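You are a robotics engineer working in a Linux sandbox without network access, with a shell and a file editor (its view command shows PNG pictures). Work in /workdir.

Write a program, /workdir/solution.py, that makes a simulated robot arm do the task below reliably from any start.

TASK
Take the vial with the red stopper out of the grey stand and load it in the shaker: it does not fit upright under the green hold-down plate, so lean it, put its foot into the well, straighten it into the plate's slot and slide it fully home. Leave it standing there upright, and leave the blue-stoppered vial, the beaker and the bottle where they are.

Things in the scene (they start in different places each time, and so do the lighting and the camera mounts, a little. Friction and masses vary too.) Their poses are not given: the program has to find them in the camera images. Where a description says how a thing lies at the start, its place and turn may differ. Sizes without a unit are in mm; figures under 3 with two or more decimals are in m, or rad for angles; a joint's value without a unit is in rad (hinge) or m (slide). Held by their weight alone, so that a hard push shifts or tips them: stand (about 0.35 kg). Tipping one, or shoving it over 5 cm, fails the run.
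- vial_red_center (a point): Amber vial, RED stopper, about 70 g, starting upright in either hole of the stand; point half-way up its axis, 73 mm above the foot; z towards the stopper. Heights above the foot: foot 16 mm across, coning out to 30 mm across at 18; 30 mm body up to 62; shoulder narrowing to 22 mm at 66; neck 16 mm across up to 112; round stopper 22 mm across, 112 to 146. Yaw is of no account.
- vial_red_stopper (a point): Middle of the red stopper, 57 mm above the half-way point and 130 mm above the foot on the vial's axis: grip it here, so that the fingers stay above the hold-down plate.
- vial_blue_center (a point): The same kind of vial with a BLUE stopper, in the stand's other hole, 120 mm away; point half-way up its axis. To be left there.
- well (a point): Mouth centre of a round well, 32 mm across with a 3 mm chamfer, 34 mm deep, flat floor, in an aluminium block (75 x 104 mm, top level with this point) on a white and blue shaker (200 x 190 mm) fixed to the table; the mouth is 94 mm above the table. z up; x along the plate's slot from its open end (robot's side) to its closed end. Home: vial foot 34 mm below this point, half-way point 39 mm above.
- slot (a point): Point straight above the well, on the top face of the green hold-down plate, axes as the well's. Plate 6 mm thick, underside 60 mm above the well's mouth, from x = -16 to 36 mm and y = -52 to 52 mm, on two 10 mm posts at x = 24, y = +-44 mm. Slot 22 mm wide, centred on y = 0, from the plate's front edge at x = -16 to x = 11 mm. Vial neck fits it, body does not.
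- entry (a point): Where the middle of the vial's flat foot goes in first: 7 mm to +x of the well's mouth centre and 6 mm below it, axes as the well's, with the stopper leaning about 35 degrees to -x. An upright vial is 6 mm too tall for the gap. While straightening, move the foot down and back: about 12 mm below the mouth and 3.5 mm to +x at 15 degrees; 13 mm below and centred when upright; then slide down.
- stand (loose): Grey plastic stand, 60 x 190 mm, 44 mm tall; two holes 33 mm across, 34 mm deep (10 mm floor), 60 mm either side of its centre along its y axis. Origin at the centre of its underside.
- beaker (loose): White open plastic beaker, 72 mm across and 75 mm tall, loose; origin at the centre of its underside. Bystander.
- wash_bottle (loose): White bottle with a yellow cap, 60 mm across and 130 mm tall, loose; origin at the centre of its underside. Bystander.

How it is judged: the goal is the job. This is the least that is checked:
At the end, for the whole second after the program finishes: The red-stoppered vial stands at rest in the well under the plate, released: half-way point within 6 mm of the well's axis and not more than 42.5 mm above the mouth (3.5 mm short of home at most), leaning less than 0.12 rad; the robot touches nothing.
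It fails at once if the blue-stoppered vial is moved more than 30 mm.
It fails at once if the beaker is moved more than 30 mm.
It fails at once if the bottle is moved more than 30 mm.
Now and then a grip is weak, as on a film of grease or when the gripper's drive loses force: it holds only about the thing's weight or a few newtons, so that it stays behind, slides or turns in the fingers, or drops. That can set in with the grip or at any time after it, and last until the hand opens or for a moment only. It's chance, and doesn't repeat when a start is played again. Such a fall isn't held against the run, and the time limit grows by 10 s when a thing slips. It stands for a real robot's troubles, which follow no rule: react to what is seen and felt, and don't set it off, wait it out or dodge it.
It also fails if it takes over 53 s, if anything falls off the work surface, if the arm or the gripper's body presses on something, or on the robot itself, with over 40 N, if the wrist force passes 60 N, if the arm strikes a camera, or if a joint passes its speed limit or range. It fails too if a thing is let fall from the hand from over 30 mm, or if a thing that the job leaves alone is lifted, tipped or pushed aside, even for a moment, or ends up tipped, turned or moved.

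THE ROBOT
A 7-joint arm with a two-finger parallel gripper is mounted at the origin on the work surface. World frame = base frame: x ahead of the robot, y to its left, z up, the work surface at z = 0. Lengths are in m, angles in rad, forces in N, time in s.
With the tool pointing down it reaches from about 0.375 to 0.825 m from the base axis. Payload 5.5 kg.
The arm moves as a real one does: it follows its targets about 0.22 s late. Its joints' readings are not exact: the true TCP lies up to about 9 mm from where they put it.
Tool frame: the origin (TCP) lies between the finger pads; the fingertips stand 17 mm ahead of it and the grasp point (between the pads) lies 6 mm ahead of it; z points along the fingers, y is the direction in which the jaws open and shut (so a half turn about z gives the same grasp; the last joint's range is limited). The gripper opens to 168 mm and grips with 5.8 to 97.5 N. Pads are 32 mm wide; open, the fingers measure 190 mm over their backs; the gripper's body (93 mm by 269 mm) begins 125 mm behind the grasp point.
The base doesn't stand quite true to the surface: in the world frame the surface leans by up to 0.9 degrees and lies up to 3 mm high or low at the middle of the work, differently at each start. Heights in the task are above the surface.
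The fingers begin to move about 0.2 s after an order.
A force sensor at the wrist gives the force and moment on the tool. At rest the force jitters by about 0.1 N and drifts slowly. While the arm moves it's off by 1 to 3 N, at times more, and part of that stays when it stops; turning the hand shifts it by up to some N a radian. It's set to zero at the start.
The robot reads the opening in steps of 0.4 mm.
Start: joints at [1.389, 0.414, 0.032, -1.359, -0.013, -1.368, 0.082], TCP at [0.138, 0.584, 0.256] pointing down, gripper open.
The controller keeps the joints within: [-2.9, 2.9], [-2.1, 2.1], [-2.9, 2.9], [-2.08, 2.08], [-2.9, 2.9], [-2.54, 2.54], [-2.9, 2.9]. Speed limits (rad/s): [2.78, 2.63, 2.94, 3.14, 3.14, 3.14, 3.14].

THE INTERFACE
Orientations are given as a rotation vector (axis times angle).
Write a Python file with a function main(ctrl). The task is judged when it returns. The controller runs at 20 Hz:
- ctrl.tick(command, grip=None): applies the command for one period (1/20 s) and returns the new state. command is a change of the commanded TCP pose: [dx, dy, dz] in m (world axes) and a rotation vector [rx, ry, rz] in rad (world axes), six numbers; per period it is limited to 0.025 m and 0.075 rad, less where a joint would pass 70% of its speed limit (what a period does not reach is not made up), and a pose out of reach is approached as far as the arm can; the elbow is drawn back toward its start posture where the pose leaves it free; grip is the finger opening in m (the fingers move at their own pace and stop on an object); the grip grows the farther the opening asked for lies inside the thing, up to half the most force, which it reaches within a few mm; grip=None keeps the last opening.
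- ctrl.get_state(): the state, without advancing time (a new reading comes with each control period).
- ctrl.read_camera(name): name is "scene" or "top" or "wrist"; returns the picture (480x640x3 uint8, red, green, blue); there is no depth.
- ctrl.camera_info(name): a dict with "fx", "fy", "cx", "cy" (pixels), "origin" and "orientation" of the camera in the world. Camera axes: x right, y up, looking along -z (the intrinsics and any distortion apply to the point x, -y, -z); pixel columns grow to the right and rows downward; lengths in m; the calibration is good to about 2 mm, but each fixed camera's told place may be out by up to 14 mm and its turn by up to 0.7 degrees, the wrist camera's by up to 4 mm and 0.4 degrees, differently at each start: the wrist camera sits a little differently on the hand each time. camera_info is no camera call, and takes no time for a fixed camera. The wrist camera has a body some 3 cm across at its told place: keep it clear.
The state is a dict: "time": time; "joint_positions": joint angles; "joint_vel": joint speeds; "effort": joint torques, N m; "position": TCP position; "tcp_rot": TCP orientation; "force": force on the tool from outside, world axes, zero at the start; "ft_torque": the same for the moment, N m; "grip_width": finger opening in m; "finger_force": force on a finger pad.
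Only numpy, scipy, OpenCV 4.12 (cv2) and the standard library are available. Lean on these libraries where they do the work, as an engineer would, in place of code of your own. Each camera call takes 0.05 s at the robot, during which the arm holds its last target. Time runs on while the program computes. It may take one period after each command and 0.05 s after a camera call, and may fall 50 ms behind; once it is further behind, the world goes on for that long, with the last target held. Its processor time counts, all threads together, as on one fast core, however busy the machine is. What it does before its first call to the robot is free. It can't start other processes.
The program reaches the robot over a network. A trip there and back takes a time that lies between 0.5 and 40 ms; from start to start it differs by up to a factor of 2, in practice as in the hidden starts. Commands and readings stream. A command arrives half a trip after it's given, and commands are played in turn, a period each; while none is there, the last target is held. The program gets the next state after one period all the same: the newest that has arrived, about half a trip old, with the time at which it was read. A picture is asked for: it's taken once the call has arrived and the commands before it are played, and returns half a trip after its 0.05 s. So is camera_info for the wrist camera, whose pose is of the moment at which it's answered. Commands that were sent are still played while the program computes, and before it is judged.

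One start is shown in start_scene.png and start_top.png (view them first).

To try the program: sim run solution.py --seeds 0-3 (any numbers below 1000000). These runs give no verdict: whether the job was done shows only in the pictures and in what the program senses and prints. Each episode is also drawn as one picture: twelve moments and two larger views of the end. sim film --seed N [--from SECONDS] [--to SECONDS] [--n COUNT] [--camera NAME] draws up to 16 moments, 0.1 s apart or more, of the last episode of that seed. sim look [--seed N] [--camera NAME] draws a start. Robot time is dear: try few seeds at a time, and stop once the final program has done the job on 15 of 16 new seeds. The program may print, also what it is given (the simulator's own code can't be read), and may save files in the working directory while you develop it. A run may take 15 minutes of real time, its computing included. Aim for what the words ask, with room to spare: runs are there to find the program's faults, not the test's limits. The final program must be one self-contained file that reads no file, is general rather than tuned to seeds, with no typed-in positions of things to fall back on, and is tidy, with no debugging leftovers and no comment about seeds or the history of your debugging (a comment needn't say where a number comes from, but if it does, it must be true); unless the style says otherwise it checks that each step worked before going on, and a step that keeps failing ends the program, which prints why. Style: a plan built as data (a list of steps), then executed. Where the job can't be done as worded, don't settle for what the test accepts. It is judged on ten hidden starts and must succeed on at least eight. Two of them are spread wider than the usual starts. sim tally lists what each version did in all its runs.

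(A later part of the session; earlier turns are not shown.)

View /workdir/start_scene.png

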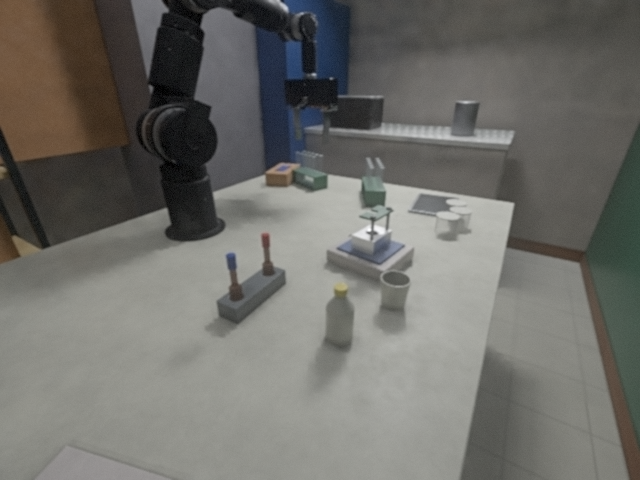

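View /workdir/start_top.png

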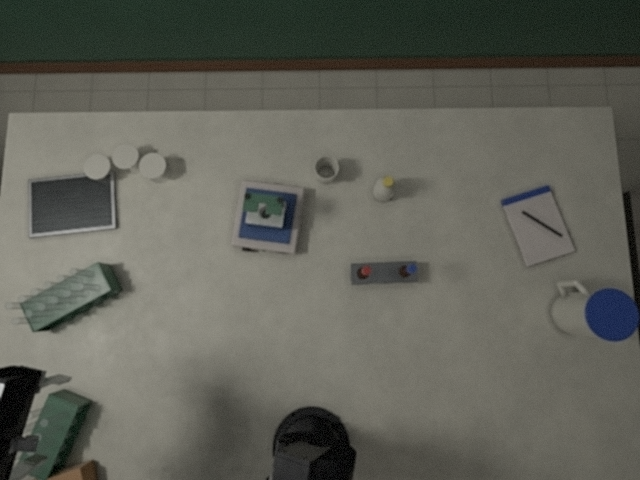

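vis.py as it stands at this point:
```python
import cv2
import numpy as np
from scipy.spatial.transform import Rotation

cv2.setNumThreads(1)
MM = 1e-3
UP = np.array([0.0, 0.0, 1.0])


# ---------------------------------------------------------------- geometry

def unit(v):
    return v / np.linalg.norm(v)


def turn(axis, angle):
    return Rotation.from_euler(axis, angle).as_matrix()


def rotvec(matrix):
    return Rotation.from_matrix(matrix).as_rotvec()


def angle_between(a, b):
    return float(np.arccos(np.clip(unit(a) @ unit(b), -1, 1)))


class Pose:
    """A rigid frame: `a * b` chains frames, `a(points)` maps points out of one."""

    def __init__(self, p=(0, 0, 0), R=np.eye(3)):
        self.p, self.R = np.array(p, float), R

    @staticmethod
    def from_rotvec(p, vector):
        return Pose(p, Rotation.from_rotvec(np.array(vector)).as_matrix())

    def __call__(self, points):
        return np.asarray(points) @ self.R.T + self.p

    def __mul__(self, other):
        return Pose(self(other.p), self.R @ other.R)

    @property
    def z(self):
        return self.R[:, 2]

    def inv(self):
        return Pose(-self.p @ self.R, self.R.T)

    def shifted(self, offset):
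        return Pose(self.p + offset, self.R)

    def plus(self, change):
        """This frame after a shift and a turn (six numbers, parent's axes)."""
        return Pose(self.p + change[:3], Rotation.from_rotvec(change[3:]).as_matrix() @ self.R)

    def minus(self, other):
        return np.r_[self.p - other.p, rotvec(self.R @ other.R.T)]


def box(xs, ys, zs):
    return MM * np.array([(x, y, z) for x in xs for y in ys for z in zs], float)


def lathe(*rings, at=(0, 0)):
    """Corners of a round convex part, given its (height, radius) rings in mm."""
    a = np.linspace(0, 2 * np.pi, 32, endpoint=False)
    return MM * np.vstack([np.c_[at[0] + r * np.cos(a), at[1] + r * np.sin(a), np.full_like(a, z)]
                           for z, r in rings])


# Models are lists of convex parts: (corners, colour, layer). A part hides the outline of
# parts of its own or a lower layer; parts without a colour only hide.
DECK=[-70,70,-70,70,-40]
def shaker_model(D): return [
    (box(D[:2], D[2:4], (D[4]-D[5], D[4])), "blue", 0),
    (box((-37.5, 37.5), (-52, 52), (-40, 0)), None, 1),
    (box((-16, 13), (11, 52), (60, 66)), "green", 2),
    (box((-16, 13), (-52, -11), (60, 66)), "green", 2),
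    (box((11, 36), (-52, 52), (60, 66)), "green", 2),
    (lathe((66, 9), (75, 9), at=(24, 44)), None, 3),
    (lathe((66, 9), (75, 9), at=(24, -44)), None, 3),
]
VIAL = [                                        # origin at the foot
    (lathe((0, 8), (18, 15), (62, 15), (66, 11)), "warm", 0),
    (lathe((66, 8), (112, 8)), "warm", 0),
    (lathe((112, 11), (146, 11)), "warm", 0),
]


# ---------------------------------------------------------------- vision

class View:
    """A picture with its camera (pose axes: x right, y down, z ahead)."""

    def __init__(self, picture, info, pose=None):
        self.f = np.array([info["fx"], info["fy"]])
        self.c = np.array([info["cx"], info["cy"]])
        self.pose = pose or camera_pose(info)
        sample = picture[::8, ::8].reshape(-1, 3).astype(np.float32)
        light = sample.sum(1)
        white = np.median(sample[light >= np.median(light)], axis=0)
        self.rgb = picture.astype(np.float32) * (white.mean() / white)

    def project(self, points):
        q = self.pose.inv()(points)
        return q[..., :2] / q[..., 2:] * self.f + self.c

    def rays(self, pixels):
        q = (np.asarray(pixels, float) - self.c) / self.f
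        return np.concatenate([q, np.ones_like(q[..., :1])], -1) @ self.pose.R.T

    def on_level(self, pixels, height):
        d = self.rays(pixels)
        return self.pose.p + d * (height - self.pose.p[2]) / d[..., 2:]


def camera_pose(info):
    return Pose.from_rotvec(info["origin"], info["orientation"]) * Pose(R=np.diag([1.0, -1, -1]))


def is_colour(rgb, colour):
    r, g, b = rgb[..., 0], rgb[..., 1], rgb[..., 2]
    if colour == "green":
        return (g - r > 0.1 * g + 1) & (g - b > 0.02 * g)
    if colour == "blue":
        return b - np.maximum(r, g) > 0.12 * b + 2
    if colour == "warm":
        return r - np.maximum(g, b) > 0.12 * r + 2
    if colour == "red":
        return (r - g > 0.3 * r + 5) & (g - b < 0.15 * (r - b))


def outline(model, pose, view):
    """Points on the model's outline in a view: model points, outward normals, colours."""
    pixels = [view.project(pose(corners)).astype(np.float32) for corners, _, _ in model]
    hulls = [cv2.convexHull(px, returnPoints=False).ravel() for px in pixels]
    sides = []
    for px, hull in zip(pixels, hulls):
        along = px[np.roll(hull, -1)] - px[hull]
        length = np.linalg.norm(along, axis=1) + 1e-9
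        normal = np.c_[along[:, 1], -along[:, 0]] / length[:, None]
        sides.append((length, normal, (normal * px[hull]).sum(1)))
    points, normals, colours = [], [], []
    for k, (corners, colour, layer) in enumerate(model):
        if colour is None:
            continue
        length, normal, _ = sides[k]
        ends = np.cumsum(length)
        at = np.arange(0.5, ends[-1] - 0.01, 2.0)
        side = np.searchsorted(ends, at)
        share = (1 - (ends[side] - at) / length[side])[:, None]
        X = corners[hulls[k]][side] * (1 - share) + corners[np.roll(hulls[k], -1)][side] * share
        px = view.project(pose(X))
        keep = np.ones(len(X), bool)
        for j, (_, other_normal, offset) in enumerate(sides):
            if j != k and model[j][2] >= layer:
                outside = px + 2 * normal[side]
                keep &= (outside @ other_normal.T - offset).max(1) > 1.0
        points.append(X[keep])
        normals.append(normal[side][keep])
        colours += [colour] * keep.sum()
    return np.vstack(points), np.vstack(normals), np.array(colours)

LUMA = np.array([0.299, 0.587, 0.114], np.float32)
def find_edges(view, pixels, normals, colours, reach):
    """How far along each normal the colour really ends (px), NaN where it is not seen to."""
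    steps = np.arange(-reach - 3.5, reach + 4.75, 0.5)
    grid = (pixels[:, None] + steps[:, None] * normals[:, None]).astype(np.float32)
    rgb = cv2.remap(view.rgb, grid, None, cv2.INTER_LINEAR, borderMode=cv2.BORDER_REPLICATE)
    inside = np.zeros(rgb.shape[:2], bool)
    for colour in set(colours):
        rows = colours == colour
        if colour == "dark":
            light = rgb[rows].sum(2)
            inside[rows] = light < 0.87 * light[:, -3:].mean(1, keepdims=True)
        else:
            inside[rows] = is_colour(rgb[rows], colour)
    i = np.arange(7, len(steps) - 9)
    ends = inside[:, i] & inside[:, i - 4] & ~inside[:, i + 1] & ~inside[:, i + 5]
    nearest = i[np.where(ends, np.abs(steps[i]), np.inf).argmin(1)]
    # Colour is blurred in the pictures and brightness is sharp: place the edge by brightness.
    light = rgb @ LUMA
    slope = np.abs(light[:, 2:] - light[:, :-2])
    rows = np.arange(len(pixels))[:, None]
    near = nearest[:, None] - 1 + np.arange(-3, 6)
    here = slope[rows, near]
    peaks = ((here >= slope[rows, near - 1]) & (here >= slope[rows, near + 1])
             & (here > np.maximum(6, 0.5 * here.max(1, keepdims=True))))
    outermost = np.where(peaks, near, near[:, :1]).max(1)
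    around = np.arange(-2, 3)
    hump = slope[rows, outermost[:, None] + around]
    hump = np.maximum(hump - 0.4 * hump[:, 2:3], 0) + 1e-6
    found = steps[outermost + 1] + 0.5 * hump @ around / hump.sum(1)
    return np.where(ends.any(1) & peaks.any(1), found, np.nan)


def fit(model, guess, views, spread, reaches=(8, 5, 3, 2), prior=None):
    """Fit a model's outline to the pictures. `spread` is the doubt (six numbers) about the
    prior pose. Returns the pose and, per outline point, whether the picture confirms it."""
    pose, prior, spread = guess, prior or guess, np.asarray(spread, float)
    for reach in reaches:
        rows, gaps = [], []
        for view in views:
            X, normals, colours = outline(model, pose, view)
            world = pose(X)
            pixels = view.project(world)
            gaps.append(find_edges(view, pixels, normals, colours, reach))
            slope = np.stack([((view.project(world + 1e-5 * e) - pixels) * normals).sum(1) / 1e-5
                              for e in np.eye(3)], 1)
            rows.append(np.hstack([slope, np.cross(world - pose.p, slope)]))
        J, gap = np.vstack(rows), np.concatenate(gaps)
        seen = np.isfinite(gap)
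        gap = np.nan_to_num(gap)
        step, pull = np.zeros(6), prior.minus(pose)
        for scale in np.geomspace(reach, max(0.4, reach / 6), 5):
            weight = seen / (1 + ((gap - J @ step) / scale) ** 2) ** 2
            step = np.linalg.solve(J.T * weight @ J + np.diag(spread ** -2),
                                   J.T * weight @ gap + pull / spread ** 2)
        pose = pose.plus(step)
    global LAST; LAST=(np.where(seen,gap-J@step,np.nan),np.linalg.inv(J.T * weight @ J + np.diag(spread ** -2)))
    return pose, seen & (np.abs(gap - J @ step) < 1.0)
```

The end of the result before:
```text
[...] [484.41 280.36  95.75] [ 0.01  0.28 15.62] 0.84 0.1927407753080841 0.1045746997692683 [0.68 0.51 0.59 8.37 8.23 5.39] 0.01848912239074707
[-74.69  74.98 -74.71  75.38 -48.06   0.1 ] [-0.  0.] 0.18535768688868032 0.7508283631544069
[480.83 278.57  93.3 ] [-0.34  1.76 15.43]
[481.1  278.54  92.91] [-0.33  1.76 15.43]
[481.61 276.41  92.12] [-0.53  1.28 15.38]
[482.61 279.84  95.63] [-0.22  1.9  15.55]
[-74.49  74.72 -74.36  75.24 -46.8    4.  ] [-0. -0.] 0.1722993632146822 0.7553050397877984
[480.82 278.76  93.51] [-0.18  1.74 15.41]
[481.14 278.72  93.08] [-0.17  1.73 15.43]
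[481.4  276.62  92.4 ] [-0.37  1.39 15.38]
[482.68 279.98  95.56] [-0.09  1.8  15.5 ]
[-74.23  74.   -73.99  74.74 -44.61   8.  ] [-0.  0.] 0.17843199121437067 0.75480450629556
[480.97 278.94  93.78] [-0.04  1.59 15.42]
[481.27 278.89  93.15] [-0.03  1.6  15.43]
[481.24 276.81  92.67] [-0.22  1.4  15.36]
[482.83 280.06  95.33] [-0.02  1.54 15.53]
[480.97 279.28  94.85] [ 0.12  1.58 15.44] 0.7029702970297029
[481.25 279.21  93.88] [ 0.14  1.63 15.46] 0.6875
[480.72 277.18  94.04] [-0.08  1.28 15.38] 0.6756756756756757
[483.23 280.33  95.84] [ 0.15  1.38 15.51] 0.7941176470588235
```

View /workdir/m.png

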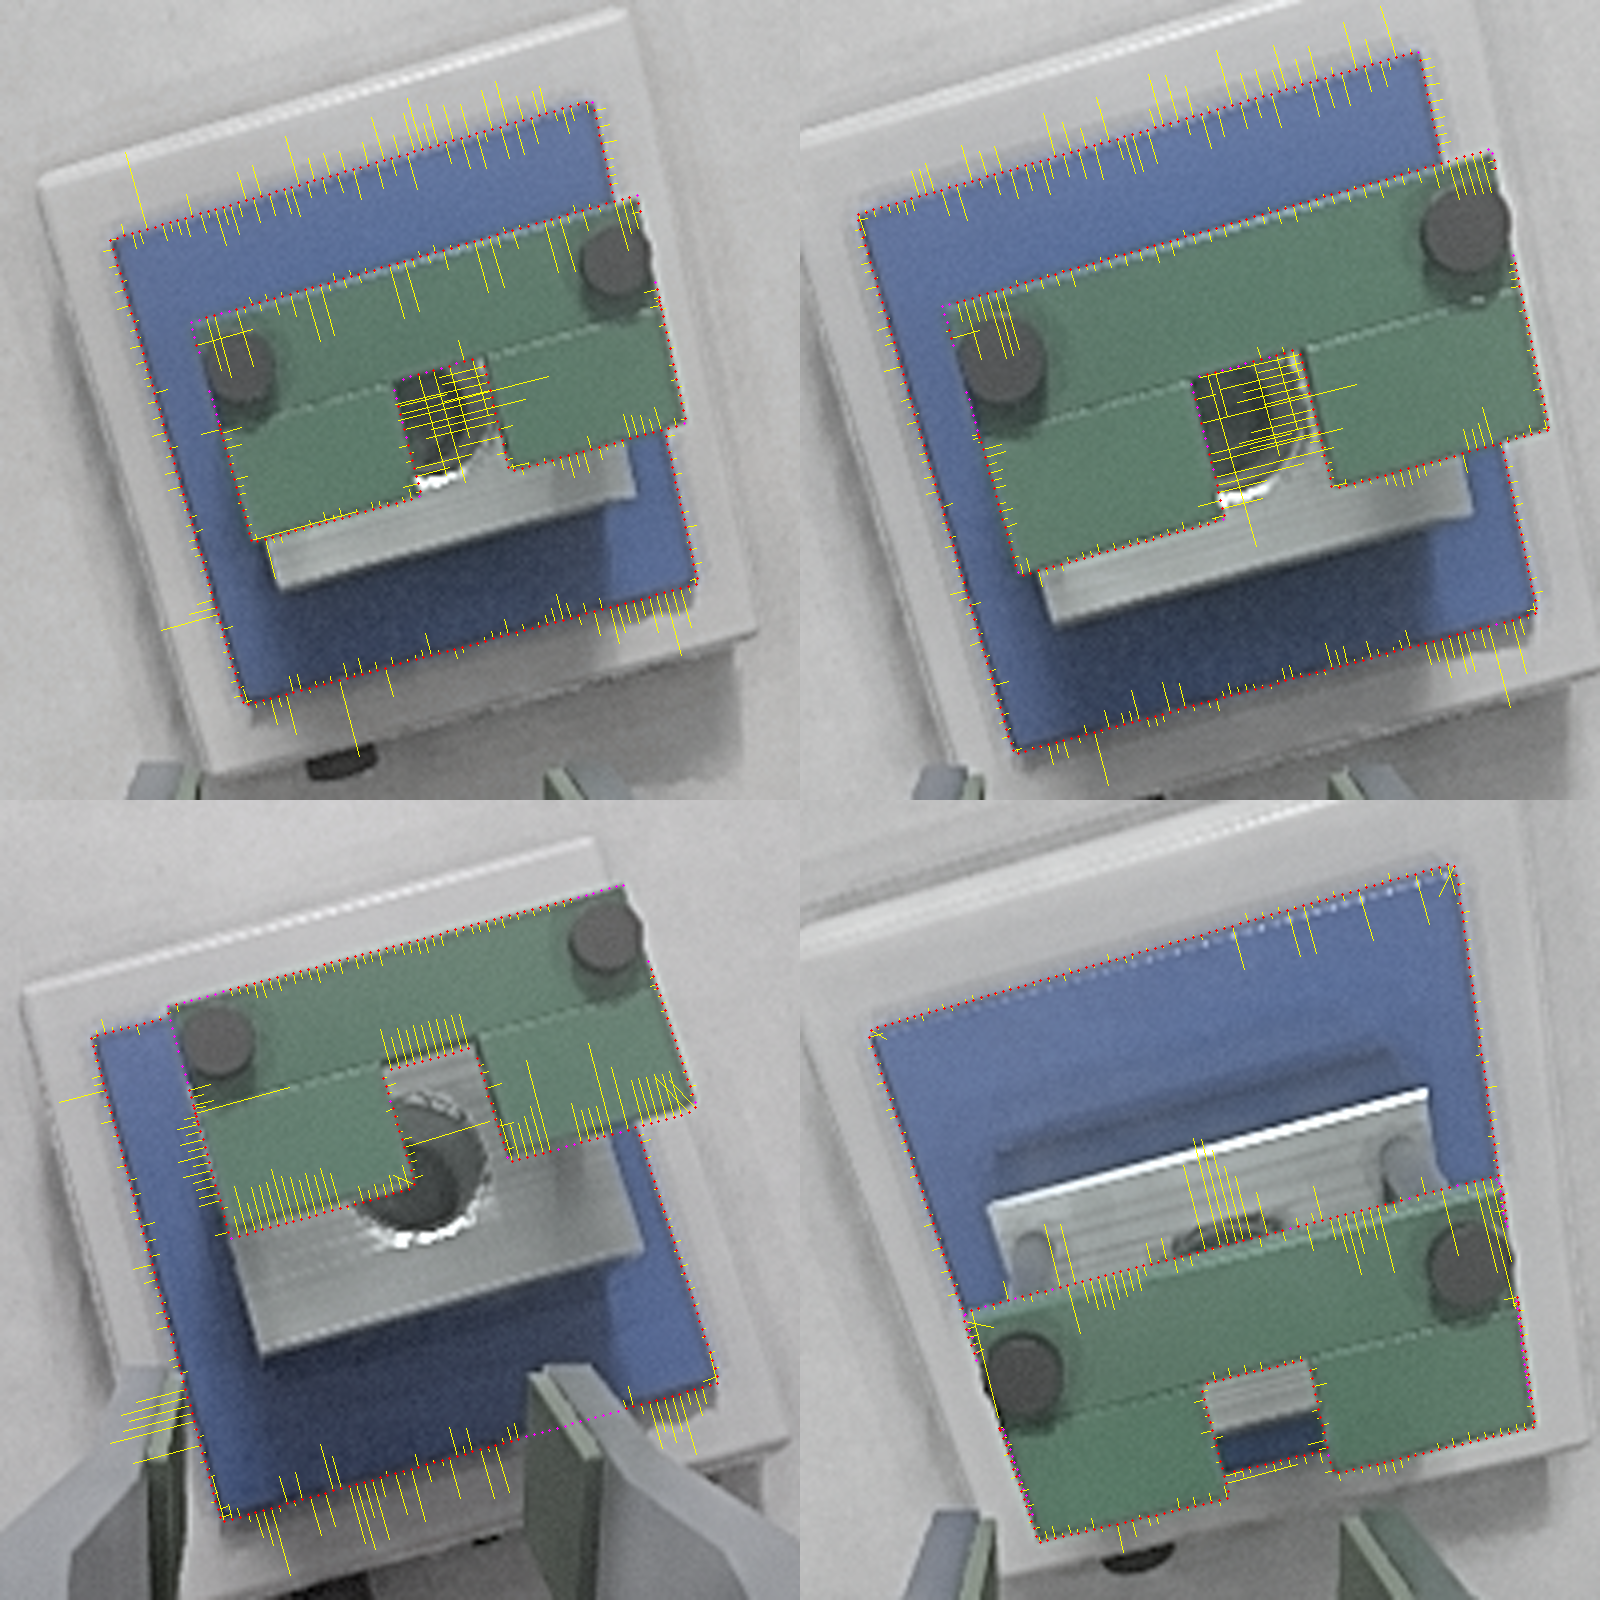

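```bash
cd /workdir; cat > solution.py <<'E'
"""Load the red-stoppered vial into the shaker's well, under the hold-down plate.

The top camera finds things roughly. The wrist camera measures them by fitting outline models,
so that the held vial and the well are compared in one and the same picture. The stopper is
gripped with the tool tilted, which keeps the whole leaning movement within the arm's reach.
The job is a list of steps; when a step's check fails, a new list is made for wherever the
vial has got to.
"""
from collections import Counter, deque, namedtuple

import cv2
import numpy as np
from scipy.spatial.transform import Rotation

cv2.setNumThreads(1)

MM = 1e-3
DEG = np.pi / 180
PERIOD = 0.05
UP = np.array([0.0, 0.0, 1.0])

STOPPER_UP = 130 * MM           # the vial's origin, the stopper's middle, above its foot
STOPPER_WIDTH = 22 * MM
STAND_FLOOR = 10 * MM
MOUTH_HEIGHT = 94 * MM
WELL_DEPTH = 34 * MM
GRASP_AHEAD = 6 * MM            # grasp point ahead of the TCP
HOVER = 70 * MM                 # stand-off along the fingers before and after a grip
OPEN, AJAR, SHUT = 50 * MM, 40 * MM, 12 * MM
FORCE_LIMIT = 12.0              # N; more than this is a collision or a jam
MAX_FAILURES = 3                # of any one step

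# The foot's way into the well: (lean in degrees, x and z in mm from the mouth's centre).
STAGING = (33, -45, 25)
TO_MOUTH = [(33, -16, 15), (33, -3, 5.5)]
INTO_WELL = [(32, 4, -1.5), (28, 5.5, -5.5), (20, 4.3, -9), (15, 3.3, -10.5)]
STRAIGHTEN = [(8, 1.8, -11.5), (0, 0, -12)]
HOME = (0, 0, -WELL_DEPTH / MM)


class StepFailed(Exception):
    """A step's check did not hold."""


class Slipped(StepFailed):
    """The vial has moved in the fingers or left them."""


# ---------------------------------------------------------------- geometry

def unit(v):
    return v / np.linalg.norm(v)


def turn(axis, angle):
    return Rotation.from_euler(axis, angle).as_matrix()


def angle_between(a, b):
    return float(np.arccos(np.clip(unit(a) @ unit(b), -1, 1)))


def bearing(v):
    return float(np.arctan2(v[1], v[0]))


class Pose:
    """A rigid frame: `a * b` chains frames, `a(points)` maps points out of one."""

    def __init__(self, p=(0, 0, 0), R=np.eye(3)):
        self.p, self.R = np.array(p, float), R

    @staticmethod
    def from_rotvec(p, vector):
        return Pose(p, Rotation.from_rotvec(np.array(vector)).as_matrix())

    @staticmethod
    def from_axes(p, z, y_near):
        z = unit(z)
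        x = unit(np.cross(y_near, z))
        return Pose(p, np.column_stack([x, np.cross(z, x), z]))

    def __call__(self, points):
        return np.asarray(points) @ self.R.T + self.p

    def __mul__(self, other):
        return Pose(self(other.p), self.R @ other.R)

    x = property(lambda self: self.R[:, 0])
    y = property(lambda self: self.R[:, 1])
    z = property(lambda self: self.R[:, 2])

    def inv(self):
        return Pose(-self.p @ self.R, self.R.T)

    def shifted(self, offset):
        return Pose(self.p + offset, self.R)

    def at_height(self, height):
        return self.shifted((height - self.p[2]) * UP)

    def plus(self, change):
        """This frame after a shift and a turn (six numbers, in the parent's axes)."""
        return Pose(self.p + change[:3], Rotation.from_rotvec(change[3:]).as_matrix() @ self.R)

    def minus(self, other):
        return np.r_[self.p - other.p, Rotation.from_matrix(self.R @ other.R.T).as_rotvec()]


def foot_of(vial):
    return vial.p - STOPPER_UP * vial.z


def pointing_down(p, yaw):
    return Pose(p, turn("xz", [np.pi, yaw]))


def grip_pose(tilt):
    """The tool in the vial's frame, gripping the stopper tilted towards +x."""
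    return Pose(R=turn("xy", [np.pi, tilt])) * Pose((0, 0, -GRASP_AHEAD))


def backed_off(tool, distance=HOVER):
    return tool.shifted(-distance * tool.z)


def on_path(lean, x, z):
    """The vial in the well's frame at a point of the foot's way."""
    return Pose((x * MM, 0, z * MM), turn("y", -lean * DEG)) * Pose(STOPPER_UP * UP)


def box(xs, ys, zs):
    return MM * np.array([(x, y, z) for x in xs for y in ys for z in zs], float)


def lathe(*rings, at=(0, 0, 0)):
    """Corners of a round convex part, given its (height, radius) rings in mm."""
    a = np.linspace(0, 2 * np.pi, 32, endpoint=False)
    return MM * (np.vstack([np.c_[r * np.cos(a), r * np.sin(a), np.full_like(a, z)]
                            for z, r in rings]) + at)


# ---------------------------------------------------------------- vision

# A model is a list of convex parts (corners, colour, layer). A part hides the outline of the
# parts in its own and in lower layers; a part without a colour does nothing else.
SHAKER = [
    (box((-74.2, 74.2), (-74.2, 74.2), (-52, -44)), "blue", 0),
    (box((-39, 39), (-52, 52), (-44, 0)), None, 1),
    (box((-16, 13), (11, 52), (60, 66)), "green", 2),
    (box((-16, 13), (-52, -11), (60, 66)), "green", 2),
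    (box((11, 36), (-52, 52), (60, 66)), "green", 2),
    (lathe((66, 8), (75, 8), at=(24, 44, 0)), None, 3),
    (lathe((66, 8), (75, 8), at=(24, -44, 0)), None, 3),
]
VIAL = [(lathe(*rings, at=-STOPPER_UP / MM * UP), "warm", 0) for rings in (
    [(0, 8), (18, 15), (62, 15), (66, 11)], [(66, 8), (112, 8)], [(112, 11), (146, 11)])]

COLOURS = {
    "green": lambda r, g, b: (g - r > 0.1 * g + 1) & (g - b > 0.02 * g),
    "blue": lambda r, g, b: b - np.maximum(r, g) > 0.12 * b + 2,
    "warm": lambda r, g, b: r - np.maximum(g, b) > 0.12 * r + 2,
    "red": lambda r, g, b: (r - g > 0.3 * r + 5) & (g - b < 0.16 * (r - b)),
    "yellow": lambda r, g, b: (g - b > 0.3 * g + 5) & (abs(r - g) < 0.22 * r),
}
LUMA = np.array([0.299, 0.587, 0.114], np.float32)

Blob = namedtuple("Blob", "centre pixels")
Fit = namedtuple("Fit", "pose confirmed share")


def pad_model(opening):
    """The two finger pads' faces in the tool's frame, with the fingers behind them."""
    half = opening / MM / 2
    return [part for s in (1, -1) for part in (
        (box((-16, 16), (s * half,), (-15, 17)), "dark", 0),
        (box((-14, 24), (s * (half + 4), s * (half + 12)), (-60, 17)), None, 1))]


def camera_pose(info):
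    """The camera's frame with x right, y down and z ahead."""
    return Pose.from_rotvec(info["origin"], info["orientation"]) * Pose(R=np.diag([1.0, -1, -1]))


class View:
    """A white-balanced picture and the camera that took it."""

    def __init__(self, picture, info, pose):
        self.f = np.array([info["fx"], info["fy"]])
        self.c = np.array([info["cx"], info["cy"]])
        self.pose = pose
        sample = picture[::8, ::8].reshape(-1, 3).astype(np.float32)
        light = sample.sum(1)
        white = np.median(sample[light >= np.median(light)], axis=0)
        self.rgb = picture.astype(np.float32) * (white.mean() / white)

    def project(self, points):
        q = self.pose.inv()(points)
        return q[..., :2] / q[..., 2:] * self.f + self.c

    def rays(self, pixels):
        q = (np.asarray(pixels, float) - self.c) / self.f
        return np.concatenate([q, np.ones_like(q[..., :1])], -1) @ self.pose.R.T

    def on_level(self, pixels, height):
        d = self.rays(pixels)
        return self.pose.p + d * (height - self.pose.p[2]) / d[..., 2:]

    def mask(self, colour):
        return COLOURS[colour](*cv2.split(cv2.blur(self.rgb, (3, 3))))

    def blobs(self, colour, least):
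        """Patches of a colour with at least so many pixels."""
        count, labels, stats, centres = cv2.connectedComponentsWithStats(
            self.mask(colour).astype(np.uint8))
        found = []
        for k in range(1, count):
            x, y, w, h, area = stats[k]
            if area >= least:
                pixels = np.argwhere(labels[y:y + h, x:x + w] == k)[:, ::-1] + (x, y)
                found.append(Blob(centres[k], pixels))
        return found


def outline(model, pose, view):
    """Points on a model's outline in a view: model points, outward normals and colours."""
    hulls = []
    for corners, _, _ in model:
        px = view.project(pose(corners)).astype(np.float32)
        order = cv2.convexHull(px, returnPoints=False).ravel()
        along = px[np.roll(order, -1)] - px[order]
        length = np.linalg.norm(along, axis=1) + 1e-9
        normal = np.c_[along[:, 1], -along[:, 0]] / length[:, None]
        hulls.append((corners[order], length, normal, (normal * px[order]).sum(1)))
    points, normals, colours = [], [], []
    for k, (_, colour, layer) in enumerate(model):
        if colour is None:
            continue
        ring, length, normal, _ = hulls[k]
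        ends = np.cumsum(length)
        at = np.arange(0.5, min(ends[-1], 2000) - 0.01, 2.0)
        side = np.searchsorted(ends, at)
        rest = ((ends[side] - at) / length[side])[:, None]
        X = ring[side] * rest + np.roll(ring, -1, axis=0)[side] * (1 - rest)
        outside = view.project(pose(X)) + 2 * normal[side]
        keep = np.ones(len(X), bool)
        for j, (_, _, other_normal, offset) in enumerate(hulls):
            if j != k and model[j][2] >= layer:
                keep &= (outside @ other_normal.T - offset).max(1) > 1.0
        points.append(X[keep])
        normals.append(normal[side][keep])
        colours += [colour] * keep.sum()
    return np.vstack(points), np.vstack(normals), np.array(colours)


def find_edges(view, pixels, normals, colours, reach):
    """How far along each normal the colour really ends (px); NaN where that is not seen."""
    steps = np.arange(-reach - 3.5, reach + 4.75, 0.5)
    grid = (pixels[:, None] + steps[:, None] * normals[:, None]).astype(np.float32)
    rgb = cv2.remap(view.rgb, grid, None, cv2.INTER_LINEAR, borderMode=cv2.BORDER_REPLICATE)
    light = rgb @ LUMA
    inside = light < 0.87 * light[:, -3:].mean(1, keepdims=True)        # the colour "dark"
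    for colour in COLOURS.keys() & set(colours):
        inside[colours == colour] = COLOURS[colour](*np.moveaxis(rgb[colours == colour], 2, 0))
    i = np.arange(7, len(steps) - 9)
    ends = inside[:, i] & inside[:, i - 4] & ~inside[:, i + 1] & ~inside[:, i + 5]
    nearest = i[np.where(ends, np.abs(steps[i]), np.inf).argmin(1)]

    # Colour is blurred in the pictures and brightness is sharp, so brightness places the edge.
    # Of several steps in brightness the outermost counts: the others are lit bevels.
    slope = np.abs(light[:, 2:] - light[:, :-2])
    rows = np.arange(len(pixels))[:, None]
    near = nearest[:, None] - 1 + np.arange(-3, 6)
    here = slope[rows, near]
    peaks = ((here >= slope[rows, near - 1]) & (here >= slope[rows, near + 1])
             & (here > np.maximum(6, 0.5 * here.max(1, keepdims=True))))
    outermost = np.where(peaks, near, near[:, :1]).max(1)
    around = np.arange(-2, 3)
    hump = slope[rows, outermost[:, None] + around]
    hump = np.maximum(hump - 0.4 * hump[:, 2:3], 0) + 1e-6
    found = steps[outermost + 1] + 0.5 * hump @ around / hump.sum(1)
    return np.where(ends.any(1) & peaks.any(1), found, np.nan)


def fit(model, guess, views, doubt_mm, doubt_deg, reaches=(8, 5, 3, 2), frame=Pose()):
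    """Fit a model's outline to the views, starting from a guess with the given doubts.

    The guess, its doubts and the result are in `frame`. The result also tells how many of the
    outline's points the pictures confirm, and what share of them that is.
    """
    trust = np.r_[np.ones(3) * doubt_mm * MM, np.ones(3) * doubt_deg * DEG] ** -2
    pose = guess
    for reach in reaches:
        rows, gaps = [], []
        for view in views:
            X, normals, colours = outline(model, frame * pose, view)
            X = pose(X)
            pixels = view.project(frame(X))
            gaps.append(find_edges(view, pixels, normals, colours, reach))
            slope = np.column_stack([((view.project(frame(X + e)) - pixels) * normals).sum(1)
                                     for e in 1e-5 * np.eye(3)]) / 1e-5
            rows.append(np.hstack([slope, np.cross(X - pose.p, slope)]))
        J, gap = np.vstack(rows), np.concatenate(gaps)
        seen, gap = np.isfinite(gap), np.nan_to_num(gap)
        step, pull = np.zeros(6), trust * guess.minus(pose)
        for scale in np.geomspace(reach, max(0.5, reach / 6), 5):
            weighted = J.T * (4 * seen / (1 + ((gap - J @ step) / scale) ** 2) ** 2)
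            step = np.linalg.solve(weighted @ J + np.diag(trust), weighted @ gap + pull)
        pose = pose.plus(step)
    good = seen & (np.abs(gap - J @ step) < 1.0)
    return Fit(pose, int(good.sum()), float(good.mean()))


def fit_vial(guess, views, doubt_mm, doubt_deg, **options):
    """Fit the vial, keeping the guess's turn about the axis, which no picture shows."""
    found = fit(VIAL, guess, views, doubt_mm, doubt_deg, **options)
    return found._replace(pose=Pose.from_axes(found.pose.p, found.pose.z, guess.y))


def find_plate(view, least):
    """Rough pose of the well, from the green patch of the plate's size on the blue deck."""
    blue = view.on_level(np.argwhere(view.mask("blue"))[::3, ::-1], MOUTH_HEIGHT - 44 * MM)
    best, well = 0, None
    for blob in view.blobs("green", least):
        points = view.on_level(blob.pixels, MOUTH_HEIGHT + 64 * MM)
        centre, size, angle = cv2.minAreaRect((points[:, :2] / MM).astype(np.float32))
        below = view.on_level(blob.centre, MOUTH_HEIGHT - 44 * MM)
        support = (np.linalg.norm(blue - below, axis=1) < 0.1).sum()
        if 70 < max(size) < 135 and support > best:
            x = turn("z", (angle + (90 if size[0] > size[1] else 0)) * DEG)[:, 0]
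            x = x * np.sign(x[:2] @ centre)                 # the slot opens towards the robot
            best = support
            well = Pose(np.r_[centre, 0] * MM + MOUTH_HEIGHT * UP - 10 * MM * x,
                        turn("z", bearing(x)))
    if well is None:
        raise StepFailed("the shaker's green plate is not in the picture")
    return well


def spots(view, colour, height, least):
    """Where the patches of a colour are if they lie at that height, the largest first."""
    blobs = sorted(view.blobs(colour, least), key=lambda blob: -len(blob.pixels))
    places = [view.on_level(blob.centre, height) for blob in blobs]
    return [p for p in places if 0.15 < np.hypot(*p[:2]) < 0.95 and p[0] > 0]


def nearest(places, to, within):
    places = [p for p in places if np.linalg.norm(p - to) < within]
    return min(places, key=lambda p: np.linalg.norm(p - to), default=None)


# ---------------------------------------------------------------- the arm

JOINT_AXES = np.array([(0, 0, 1), (0, 1, 0), (0, 0, 1), (0, -1, 0), (0, 0, 1), (0, -1, 0),
                       (0, 0, 1)], float)
JOINT_LIMITS = np.array([2.9, 2.1, 2.9, 2.08, 2.9, 2.54, 2.9])
# What follows joints 1, 3, 5 and 7, fitted to the robot's own joint and TCP readings.
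LINKS = np.array([(0, 0.0998, 0.33498), (0, -0.08268, 0.47196), (0, -0.05984, 0.4137),
                  (0, 0, 0.42735)])
FLANGE = turn("z", np.pi)


def forward(joints):
    pose = Pose()
    for k, R in enumerate(Rotation.from_rotvec(JOINT_AXES * joints[:, None]).as_matrix()):
        pose = pose * Pose(R @ LINKS[k // 2] if k % 2 == 0 else np.zeros(3), R)
    return pose * Pose(R=FLANGE)


def inverse(poses):
    """Elbow-up joints for each tool pose, and the room (rad) left to limits and singularities."""
    R = np.array([pose.R for pose in poses])
    wrist = np.array([pose.p for pose in poses]) - LINKS[3, 2] * R[:, :, 2]
    radius, height = np.hypot(wrist[:, 0], wrist[:, 1]), wrist[:, 2] - LINKS[0, 2]
    upper, q = LINKS[1, 2], np.zeros((len(poses), 7))
    for _ in range(5):
        aside = LINKS[0, 1] + LINKS[1, 1] + LINKS[2, 1] * np.cos(q[:, 4])
        crank = -LINKS[2, 1] * np.sin(q[:, 4])
        fore, out = np.hypot(LINKS[2, 2], crank), np.sqrt(np.maximum(radius**2 - aside**2, 1e-6))
        bend = np.arccos(np.clip((out**2 + height**2 - upper**2 - fore**2) / (2 * upper * fore),
                                 -1, 1))
        q[:, 0] = np.arctan2(wrist[:, 1], wrist[:, 0]) - np.arctan2(aside, out)
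        q[:, 1] = np.arctan2(out, height) - np.arctan2(fore * np.sin(bend),
                                                       upper + fore * np.cos(bend))
        q[:, 3] = np.arctan2(crank, LINKS[2, 2]) - bend
        M = turn("ZY", np.c_[q[:, 0], q[:, 1] - q[:, 3]]).transpose(0, 2, 1) @ R @ FLANGE.T
        q[:, 4] = np.arctan2(M[:, 1, 2], M[:, 0, 2])
        q[:, 5] = -np.arccos(np.clip(M[:, 2, 2], -1, 1))
        q[:, 6] = np.arctan2(M[:, 2, 1], -M[:, 2, 0])
    room = np.c_[JOINT_LIMITS - np.abs(q), (bend - 0.3) / 2, -q[:, 5] - 0.2].min(1)
    return q, room


class Arm:
    """Smooth, force-guarded movements and wrist pictures."""

    def __init__(self, ctrl):
        self.ctrl = ctrl
        self.wrist_info = ctrl.camera_info("wrist")
        self.state = ctrl.get_state()
        self.target = self.pose
        self.mount = self.pose.inv() * camera_pose(self.wrist_info)
        self.opening = None
        self.carrying = False
        self.forces = deque([np.zeros(3)], maxlen=3)
        self.tare()

    @property
    def pose(self):
        return Pose.from_rotvec(self.state["position"], self.state["tcp_rot"])

    @property
    def force(self):
        return np.mean(self.forces, axis=0) - self.zero

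    @property
    def has_stopper(self):
        return abs(self.state["grip_width"] - STOPPER_WIDTH) < 3 * MM

    def tare(self):
        self.zero = np.mean(self.forces, axis=0)

    def tick(self, target=None):
        target = target or self.target
        self.state = self.ctrl.tick(target.minus(self.target), self.opening)
        self.target = target
        self.forces.append(np.array(self.state["force"]))

    def wait(self, seconds):
        for _ in range(round(seconds / PERIOD)):
            self.tick()

    def guard(self, limit):
        if self.carrying and not self.has_stopper:
            self.wait(0.3)
            raise Slipped("the vial has left the fingers")
        push = self.force
        if np.linalg.norm(push) > limit:
            self.follow([self.pose.shifted(1.5 * MM * unit(push))], 0.3, ramp=0.05, limit=np.inf)
            raise StepFailed(f"met a force of {np.linalg.norm(push):.0f} N")

    def follow(self, poses, speed, spin=1.0, least=0.0, ramp=0.3, limit=FORCE_LIMIT):
        """Pass through the poses at the given speed (m/s) and spin (rad/s), and come to rest."""
        poses = [self.target, *poses]
        legs = np.array([b.minus(a) for a, b in zip(poses, poses[1:])])
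        spans = 1e-6 + np.maximum(np.linalg.norm(legs[:, :3], axis=1) / speed,
                                  np.linalg.norm(legs[:, 3:], axis=1) / spin)
        ends = np.cumsum(spans)
        pace = np.convolve(np.ones(int(max(ends[-1], least) / PERIOD) + 1),
                           np.hanning(round(ramp / PERIOD) + 2)[1:-1])
        for t in ends[-1] * np.cumsum(pace) / pace.sum():
            k = min(np.searchsorted(ends, t), len(legs) - 1)
            self.tick(poses[k].plus(legs[k] * (1 - (ends[k] - t) / spans[k])))
            self.guard(limit)
        for k in range(16):
            self.tick()
            self.guard(limit)
            lag = self.target.minus(self.pose)
            if k >= 5 and np.linalg.norm(lag[:3]) < 1.5 * MM and np.linalg.norm(lag[3:]) < 0.006:
                break
        if np.linalg.norm(lag[:3]) > 5 * MM:
            self.target = self.pose
            raise StepFailed("the arm did not reach its target")

    def travel(self, goal, speed=0.38):
        """A long move along the joints' direct way, changing height evenly."""
        start, (end,) = np.array(self.state["joint_positions"]), inverse([goal])[0]
        heights = np.linspace(self.target.p[2], goal.p[2], 9)
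        way = [forward(q).at_height(h) for q, h in zip(np.linspace(start, end, 9), heights)]
        self.follow(way[1:-1] + [goal], speed, 1.1, np.abs(end - start).max() / 1.2, ramp=0.5)
        self.tare()

    def look(self):
        picture = self.ctrl.read_camera("wrist")
        self.state = self.ctrl.get_state()
        return View(picture, self.wrist_info, self.pose * self.mount)

    def look_from(self, name):
        info = self.ctrl.camera_info(name)
        return View(self.ctrl.read_camera(name), info, camera_pose(info))


# ---------------------------------------------------------------- the steps

class Job:
    """What is known of the scene, and the steps that act on it."""

    def __init__(self, ctrl):
        self.arm = Arm(ctrl)
        self.well = None        # the well's frame
        self.vial = None        # the red vial's frame while it is not held
        self.hole = None        # its frame when it stands in the stand
        self.held = None        # its frame in the tool's frame while it is held
        self.grip = None        # the tool in the vial's frame for the next grip
        self.blue = None        # the blue stopper's place
        self.bottle = None      # the bottle cap's place

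    def calibrate_camera(self):
        """Correct the wrist camera's place on the hand by where it sees the open finger pads."""
        arm = self.arm
        view = arm.look()
        pads = fit(pad_model(arm.state["grip_width"]), Pose(), [view], 4, 0.01,
                   reaches=(10, 6, 3, 2), frame=arm.pose)
        if pads.share > 0.4 and np.linalg.norm(pads.pose.p) < 9 * MM:
            arm.mount = pads.pose.inv() * arm.mount
        else:
            print("finger pads not clearly seen: keeping the wrist camera's told place")

    def survey(self):
        view = self.arm.look_from("top")
        self.well = find_plate(view, 60)
        height = STAND_FLOOR + STOPPER_UP
        blues = spots(view, "blue", height, 8)
        for red in spots(view, "red", height, 8):
            self.blue = nearest([p for p in blues if np.linalg.norm(p - red) > 0.08], red, 0.15)
            if self.blue is not None:
                self.vial = self.hole = Pose(red)
                self.bottle = next(iter(spots(view, "yellow", 0.125, 8)), None)
                return
        raise StepFailed("no red stopper beside a blue one in the top picture")

    def sight_shaker(self):
        self.arm.opening = OPEN
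        self.arm.travel(pointing_down(self.well((-0.05, 0, 0.16)), bearing(self.well.x)))
        view = self.arm.look()
        self.well = find_plate(view, 1000)
        self.measure_well(view, 10, (1.5, 1.5, 5), (12, 8, 5, 3, 2))

    def measure_well(self, view, doubt_mm=4, doubt_deg=0.5, reaches=(8, 4, 2)):
        found = fit(SHAKER, self.well, [view], doubt_mm, doubt_deg, reaches)
        if found.share < 0.25:
            raise StepFailed("the shaker's outline does not match the picture")
        self.well = found.pose

    def carry_height(self):
        """A TCP height at which the hanging vial clears everything between stand and shaker."""
        a, b = self.hole.p[:2], self.well((STAGING[1] * MM, 0, 0))[:2]
        way = np.linspace(a, b, 20)
        tall = [p[:2] for p in (self.blue, self.bottle) if p is not None]
        crowded = any(np.linalg.norm(way - p, axis=1).min() < 0.1 for p in tall)
        return STOPPER_UP + (0.185 if crowded else 0.13)

    def choose_grip(self):
        """Pick the tool's tilt and heading that leave the joints most room, here and at the well."""
        holes = unit((self.blue - self.vial.p) * (1, 1, 0))
        height = self.carry_height()
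        yaws = bearing(self.vial.p) + np.arange(-90, 91, 15) * DEG
        vials = [Pose.from_axes(self.vial.p, self.vial.z, (-np.sin(a), np.cos(a), 0)) for a in yaws]
        options = []
        for tilt in np.arange(10, 46, 5) * DEG:
            grip = grip_pose(tilt)
            staging, entry, home = [self.well * on_path(*point) * grip
                                    for point in (STAGING, INTO_WELL[0], HOME)]
            tools = [staging.at_height(height), staging, entry, home, backed_off(home)]
            for vial in vials:
                tool = vial * grip
                tools += [tool, backed_off(tool), tool.at_height(height)]
            room = inverse(tools)[1]
            for vial, here in zip(vials, room[5:].reshape(-1, 3).min(1)):
                least = min(room[:5].min(), here)
                score = (min(least, 0.2) - 0.1 * abs(tilt - 28 * DEG)
                         - 0.02 * angle_between(vial.x, self.well.x)
                         - 0.3 * max(0, abs(vial.x @ holes) - 0.75))
                options.append((score, least, vial, grip))
        _, least, self.vial, self.grip = max(options, key=lambda option: option[0])
        if least < -0.03:
            raise StepFailed("no grip reaches both the vial and the well")

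    def sight_vial(self):
        self.arm.opening = OPEN
        self.arm.travel(backed_off(self.vial * self.grip, HOVER + 0.02))
        view = self.arm.look()
        place = nearest(spots(view, "red", self.vial.p[2], 150), self.vial.p, 0.06)
        if place is None:
            raise StepFailed("the red stopper is not where it was seen")
        found = fit_vial(Pose(place, self.vial.R), [view], (10, 10, 4), 1.5)
        if found.share < 0.3:
            raise StepFailed("the vial's outline does not match the picture")
        self.vial = found.pose

    def grip_vial(self):
        """Put the fingers round the stopper, centre them on it and close."""
        arm = self.arm
        tool = self.vial * self.grip
        arm.follow([backed_off(tool, 0.04), tool], 0.12)
        found = fit_vial(self.vial, [arm.look()], 2, 1)
        if found.share < 0.3:
            raise StepFailed("the stopper is not between the fingers")
        self.vial = found.pose
        tool = Pose(self.vial(self.grip.p), tool.R)
        if abs((tool.p - arm.pose.p) @ tool.y) > 0.8 * MM:
            arm.follow([tool], 0.05, ramp=0.15)
        for arm.opening in (30 * MM, 27 * MM, 25 * MM, 23 * MM, 21 * MM, 19 * MM, SHUT):
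            arm.tick()
        arm.wait(0.35)
        if not arm.has_stopper:
            raise StepFailed("the fingers did not close on the stopper")
        arm.carrying = True
        held = arm.pose.inv() * self.vial
        self.held = Pose.from_axes(held.p * (1, 0, 1), held.z * (1, 0, 1), held.y * (0, 1, 0))

    def measure_held(self, view, doubt_mm=1.5, doubt_deg=1.5):
        """Measure the vial in the fingers; returns how far its foot is from where it was."""
        found = fit_vial(self.held, [view], (doubt_mm, 0.7, doubt_mm), (0.5, doubt_deg, 0.5),
                         frame=self.arm.pose)
        moved = np.linalg.norm(foot_of(found.pose) - foot_of(self.held))
        self.held = found.pose
        return moved

    def lift(self):
        arm = self.arm
        self.hole = self.vial
        arm.follow([arm.target.at_height(self.carry_height())], 0.2)
        self.measure_held(arm.look(), 3, 3)

    def tool_at(self, point):
        return self.well * on_path(*point) * self.held.inv()

    def carry(self):
        arm = self.arm
        arm.travel(self.tool_at(STAGING).at_height(self.carry_height()), 0.3)
        view = arm.look()
        self.measure_held(view)
        self.measure_well(view)
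        arm.follow([self.tool_at(STAGING)], 0.15)
        arm.tare()
        view = arm.look()
        self.measure_held(view)
        self.measure_well(view)

    def guide(self, points, speed):
        """Lead the foot along a stretch of its way, then measure vial and well afresh."""
        self.arm.follow([self.tool_at(point) for point in points], speed, 0.3)
        view = self.arm.look()
        self.measure_held(view, 0.7, 0.7)
        self.measure_well(view)

    def slide_home(self):
        """Lower the vial until the well's floor is felt."""
        arm = self.arm
        arm.follow([self.tool_at(STRAIGHTEN[-1]), self.tool_at((0, 0, HOME[2] + 4))], 0.025)
        rest = arm.force[2]
        for _ in range(32):
            arm.tick(arm.target.shifted(-0.25 * MM * self.well.z))
            if arm.force[2] - rest > 2.5:
                break
        arm.tick(arm.pose)

    def release(self):
        arm = self.arm
        self.vial = arm.pose * self.held
        arm.carrying, arm.opening = False, AJAR
        arm.wait(0.45)
        arm.follow([backed_off(arm.target)], 0.15)

    def confirm_home(self):
        view = self.arm.look()
        self.measure_well(view)
        home = on_path(*HOME)
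        found = fit_vial(home, [view], (1.5, 1.5, 10), 1.5, frame=self.well)
        print(found.share, (found.pose.p - home.p) / MM, angle_between(found.pose.z, UP) / DEG)


# ---------------------------------------------------------------- the plan

Step = namedtuple("Step", "name action arguments", defaults=[()])

PREPARE = [
    Step("calibrate the wrist camera", Job.calibrate_camera),
    Step("survey the table", Job.survey),
    Step("look at the shaker", Job.sight_shaker),
]
FETCH = [
    Step("choose a grip", Job.choose_grip),
    Step("look at the vial", Job.sight_vial),
    Step("grip the stopper", Job.grip_vial),
    Step("lift the vial", Job.lift),
]
LOAD = [
    Step("carry it to the shaker", Job.carry),
    Step("bring the foot to the mouth", Job.guide, (TO_MOUTH, 0.06)),
    Step("put the foot in", Job.guide, (INTO_WELL, 0.035)),
    Step("straighten it", Job.guide, (STRAIGHTEN, 0.035)),
    Step("slide it home", Job.slide_home),
    Step("let go", Job.release),
    Step("check that it is home", Job.confirm_home),
]


def main(ctrl):
    job = Job(ctrl)
    for step in PREPARE + FETCH + LOAD:
        try:
            step.action(job, *step.arguments)
        except StepFailed as why:
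            print(step.name, why)
            return
E
cat > wrap.txt <<'E'

# ======== development wrapper
import pickle, os, time as _t, traceback
np.set_printoptions(precision=1,suppress=True,linewidth=200)
_main=main;_fit=fit;_LOG=dict(ticks=[],pics=[],fits=[],marks=[]);VERB=int('@V@');FAULT=@F@
class _C:
    def __init__(s,c): s.c=c;s.t=0;s.step='';s.t0=0;s.fired=0
    def get_state(s): return s.c.get_state()
    def camera_info(s,n): return s.c.camera_info(n)
    def tick(s,cmd,g=None):
        if FAULT: g=FAULT(s,g)
        st=s.c.tick(cmd,g);s.t=st['time'];_LOG['ticks'].append((np.array(cmd),g,st,s.step));return st
    def read_camera(s,n):
        im=s.c.read_camera(n);_LOG['pics'].append((n,cv2.imencode('.png',im)[1],s.c.get_state(),s.step));return im
def fit(model,guess,views,dm,dd,reaches=(8,5,3,2),frame=Pose()):
    r=_fit(model,guess,views,dm,dd,reaches,frame);nm='shaker' if model is SHAKER else 'vial' if model is VIAL else 'pads'
    T=lambda p:(p.p,p.R)
    _LOG['fits'].append((nm,len(_LOG['pics'])-1,T(guess),T(r.pose),T(frame),T(views[-1].pose),r.share,_CC.step))
    d=r.pose.minus(guess)
    if VERB: print('    %-6s p'%nm,r.pose.p*1e3,'d',d[:3]*1e3,np.degrees(d[3:]),'%d %.2f'%(r.confirmed,r.share))
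    return r
def _wrap(st):
    def act(job,*a):
        _CC.step=st.name;_CC.t0=_CC.t;n=len(_LOG['ticks'])
        if VERB: print('%.1f %s'%(_CC.t,st.name))
        try: return st.action(job,*a)
        finally:
            S=[t[2] for t in _LOG['ticks'][n:]]
            if S and VERB:
                F=np.array([s['force'] for s in S])-job.arm.zero;print('    Fmax',F[np.linalg.norm(F,axis=1).argmax()],'end',F[-1],'w %.1f ff %.1f'%(S[-1]['grip_width']*1e3,S[-1]['finger_force']),'q',np.array2string(S[-1]['joint_positions'],precision=2))
    return st._replace(action=act)
for _k,_v in list(globals().items()):
    if isinstance(_v,list) and _v and isinstance(_v[0],Step): _v[:]=[_wrap(s) for s in _v]
def main(ctrl):
    global _CC
    _CC=_C(ctrl);_LOG['info']={n:ctrl.camera_info(n) for n in('top','scene')}
    try: _main(_CC)
    except Exception: print(traceback.format_exc())
    name='data/r_%s.pkl'%os.urandom(3).hex();print('end %.1f'%_CC.t,name);pickle.dump(_LOG,open(name,'wb'))
E
cat > mk.sh <<'E'
#!/bin/bash
python3 - "$1" "${2:-None}" <<'P'
import sys
open('dev.py','w').write(open('solution.py').read()+open('wrap.txt').read().replace('@V@',sys.argv[1]).replace('@F@',sys.argv[2]))
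P
E
chmod +x mk.sh; cat > t5.py <<'E'
from solution import *
import pickle,glob,clear
np.set_printoptions(precision=2,suppress=True,linewidth=200)
P=np.array([STAGING]+TO_MOUTH+INTO_WELL+STRAIGHTEN,float)
for a,b in zip(P,P[1:]): print(a,[np.round(clear.clr(*(a+(b-a)*u)),1).tolist() for u in (0,.5)])
log,pics=pickle.load(open(glob.glob('data/p1*')[0],'rb'))
for l in log[::40]:
    s=l[2];p=Pose.from_rotvec(s['position'],s['tcp_rot']);q,r=inverse([p]);print(forward(s['joint_positions']).minus(p)*1e3,forward(q[0]).minus(p)*1e3,q[0],r)
d=pickle.load(open(glob.glob('data/p0*')[0],'rb'));info=d['wrist'][1];s=d['s'];T=Pose.from_rotvec(s['position'],s['tcp_rot'])
for im in (d['wrist'][0],cv2.imread('pics/look_4.png')[...,::-1]):
    f=fit(pad_model(s['grip_width']),Pose(),[View(im,info,camera_pose(info))],4,.01,(10,6,3,2),T);print(f.pose.p*1e3,f[1:])
ti=d['top'][1]
for im in [d['top'][0],pics[1][2]]+[cv2.imread(f)[...,::-1] for f in ['start_top.png']+[f'pics/look_{i}.png' for i in range(5,11)]]:
    v=View(im,ti,camera_pose(ti));w=find_plate(v,60);print(w.p,round(bearing(w.x)/DEG),'red',np.array(spots(v,'red',.14,8))[:,:2].tolist().__len__(),spots(v,'red',.14,8)[0],[len(b.pixels) for b in v.blobs('red',4)],len(spots(v,'blue',.14,8)),spots(v,'yellow',.125,8))
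E
python3 t5.py
```

```text
[ 33. -45.  25.] [[20.6, 30.1], [15.6, 20.7]]
[ 33. -16.  15.] [[10.6, 11.9], [6.5, 9.3]]
[33.  -3.   5.5] [[6.4, 6.8], [5.7, 5.5]]
[32.   4.  -1.5] [[5.1, 4.2], [4.7, 4.3]]
[28.   5.5 -5.5] [[3.7, 5.0], [3.8, 4.8]]
[20.   4.3 -9. ] [[3.9, 3.9], [3.8, 3.3]]
[ 15.    3.3 -10.5] [[3.7, 3.0], [3.8, 3.0]]
[  8.    1.8 -11.5] [[3.9, 3.0], [4.1, 3.0]]
[ 0.  0. -0. -0. -0. -0.] [-0.  0. -0.  0.  0.  0.] [ 1.41  0.42  0.   -1.35  0.   -1.37  0.07] [0.53]
[ 0. -0. -0. -0. -0. -0.] [ 0.  0.  0.  0. -0. -0.] [ 0.77  0.21  0.   -1.6  -0.   -1.32  0.67] [0.48]
[-0. -0. -0. -0.  0.  0.] [ 0.  0.  0.  0. -0. -0.] [ 0.72  0.24  0.   -1.72 -0.02 -1.16  0.73] [0.36]
[ 0.  0. -0. -0.  0. -0.] [-0. -0. -0.  0. -0. -0.] [ 0.53  0.57  0.   -1.23  0.12 -1.56  0.53] [0.47]
[ 0.  0. -0.  0. -0. -0.] [-0. -0. -0. -0.  0. -0.] [ 0.09  0.16  0.   -1.72  0.01 -1.36  0.09] [0.36]
[ 0.  0. -0. -0.  0.  0.] [ 0. -0.  0. -0. -0. -0.] [-0.23  0.39  0.   -1.58 -0.06 -1.44 -0.22] [0.5]
[0. 0. 0. 0. 0. 0.] [ 0.  0.  0.  0.  0. -0.] [-0.29  0.16  0.   -1.84  0.   -1.14 -0.78] [0.24]
[-0.36 -0.82 -3.32] (65, 0.8024691358024691)
[-0.02 -4.22 -2.77] (67, 0.8170731707317073)
[0.51 0.21 0.09] -19 red 1 [ 0.59 -0.09  0.14] [50] 4 [array([ 0.7 , -0.24,  0.12])]
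[0.49 0.26 0.09] 13 red 1 [ 0.44 -0.19  0.14] [65] 4 [array([ 0.72, -0.26,  0.12])]
[0.66 0.13 0.09] -10 red 1 [ 0.49 -0.15  0.14] [53] 4 [array([ 0.74, -0.22,  0.12])]
[0.65 0.26 0.09] -20 red 1 [ 0.47 -0.38  0.14] [72] 4 [array([ 0.71, -0.22,  0.12])]
[0.5  0.22 0.09] -13 red 1 [ 0.6  -0.31  0.14] [42] 4 [array([ 0.7 , -0.23,  0.12])]
[0.54 0.14 0.09] -1 red 1 [ 0.49 -0.17  0.14] [20] 4 [array([ 0.69, -0.29,  0.12])]
[0.54 0.1  0.09] -13 red 1 [ 0.55 -0.27  0.14] [78] 4 [array([ 0.67, -0.25,  0.12])]
[0.51 0.16 0.09] 7 red 1 [ 0.58 -0.19  0.14] [62] 4 [array([ 0.72, -0.24,  0.12])]
[0.63 0.14 0.09] -3 red 1 [ 0.65 -0.23  0.14] [41] 5 [array([ 0.77, -0.23,  0.12])]
```

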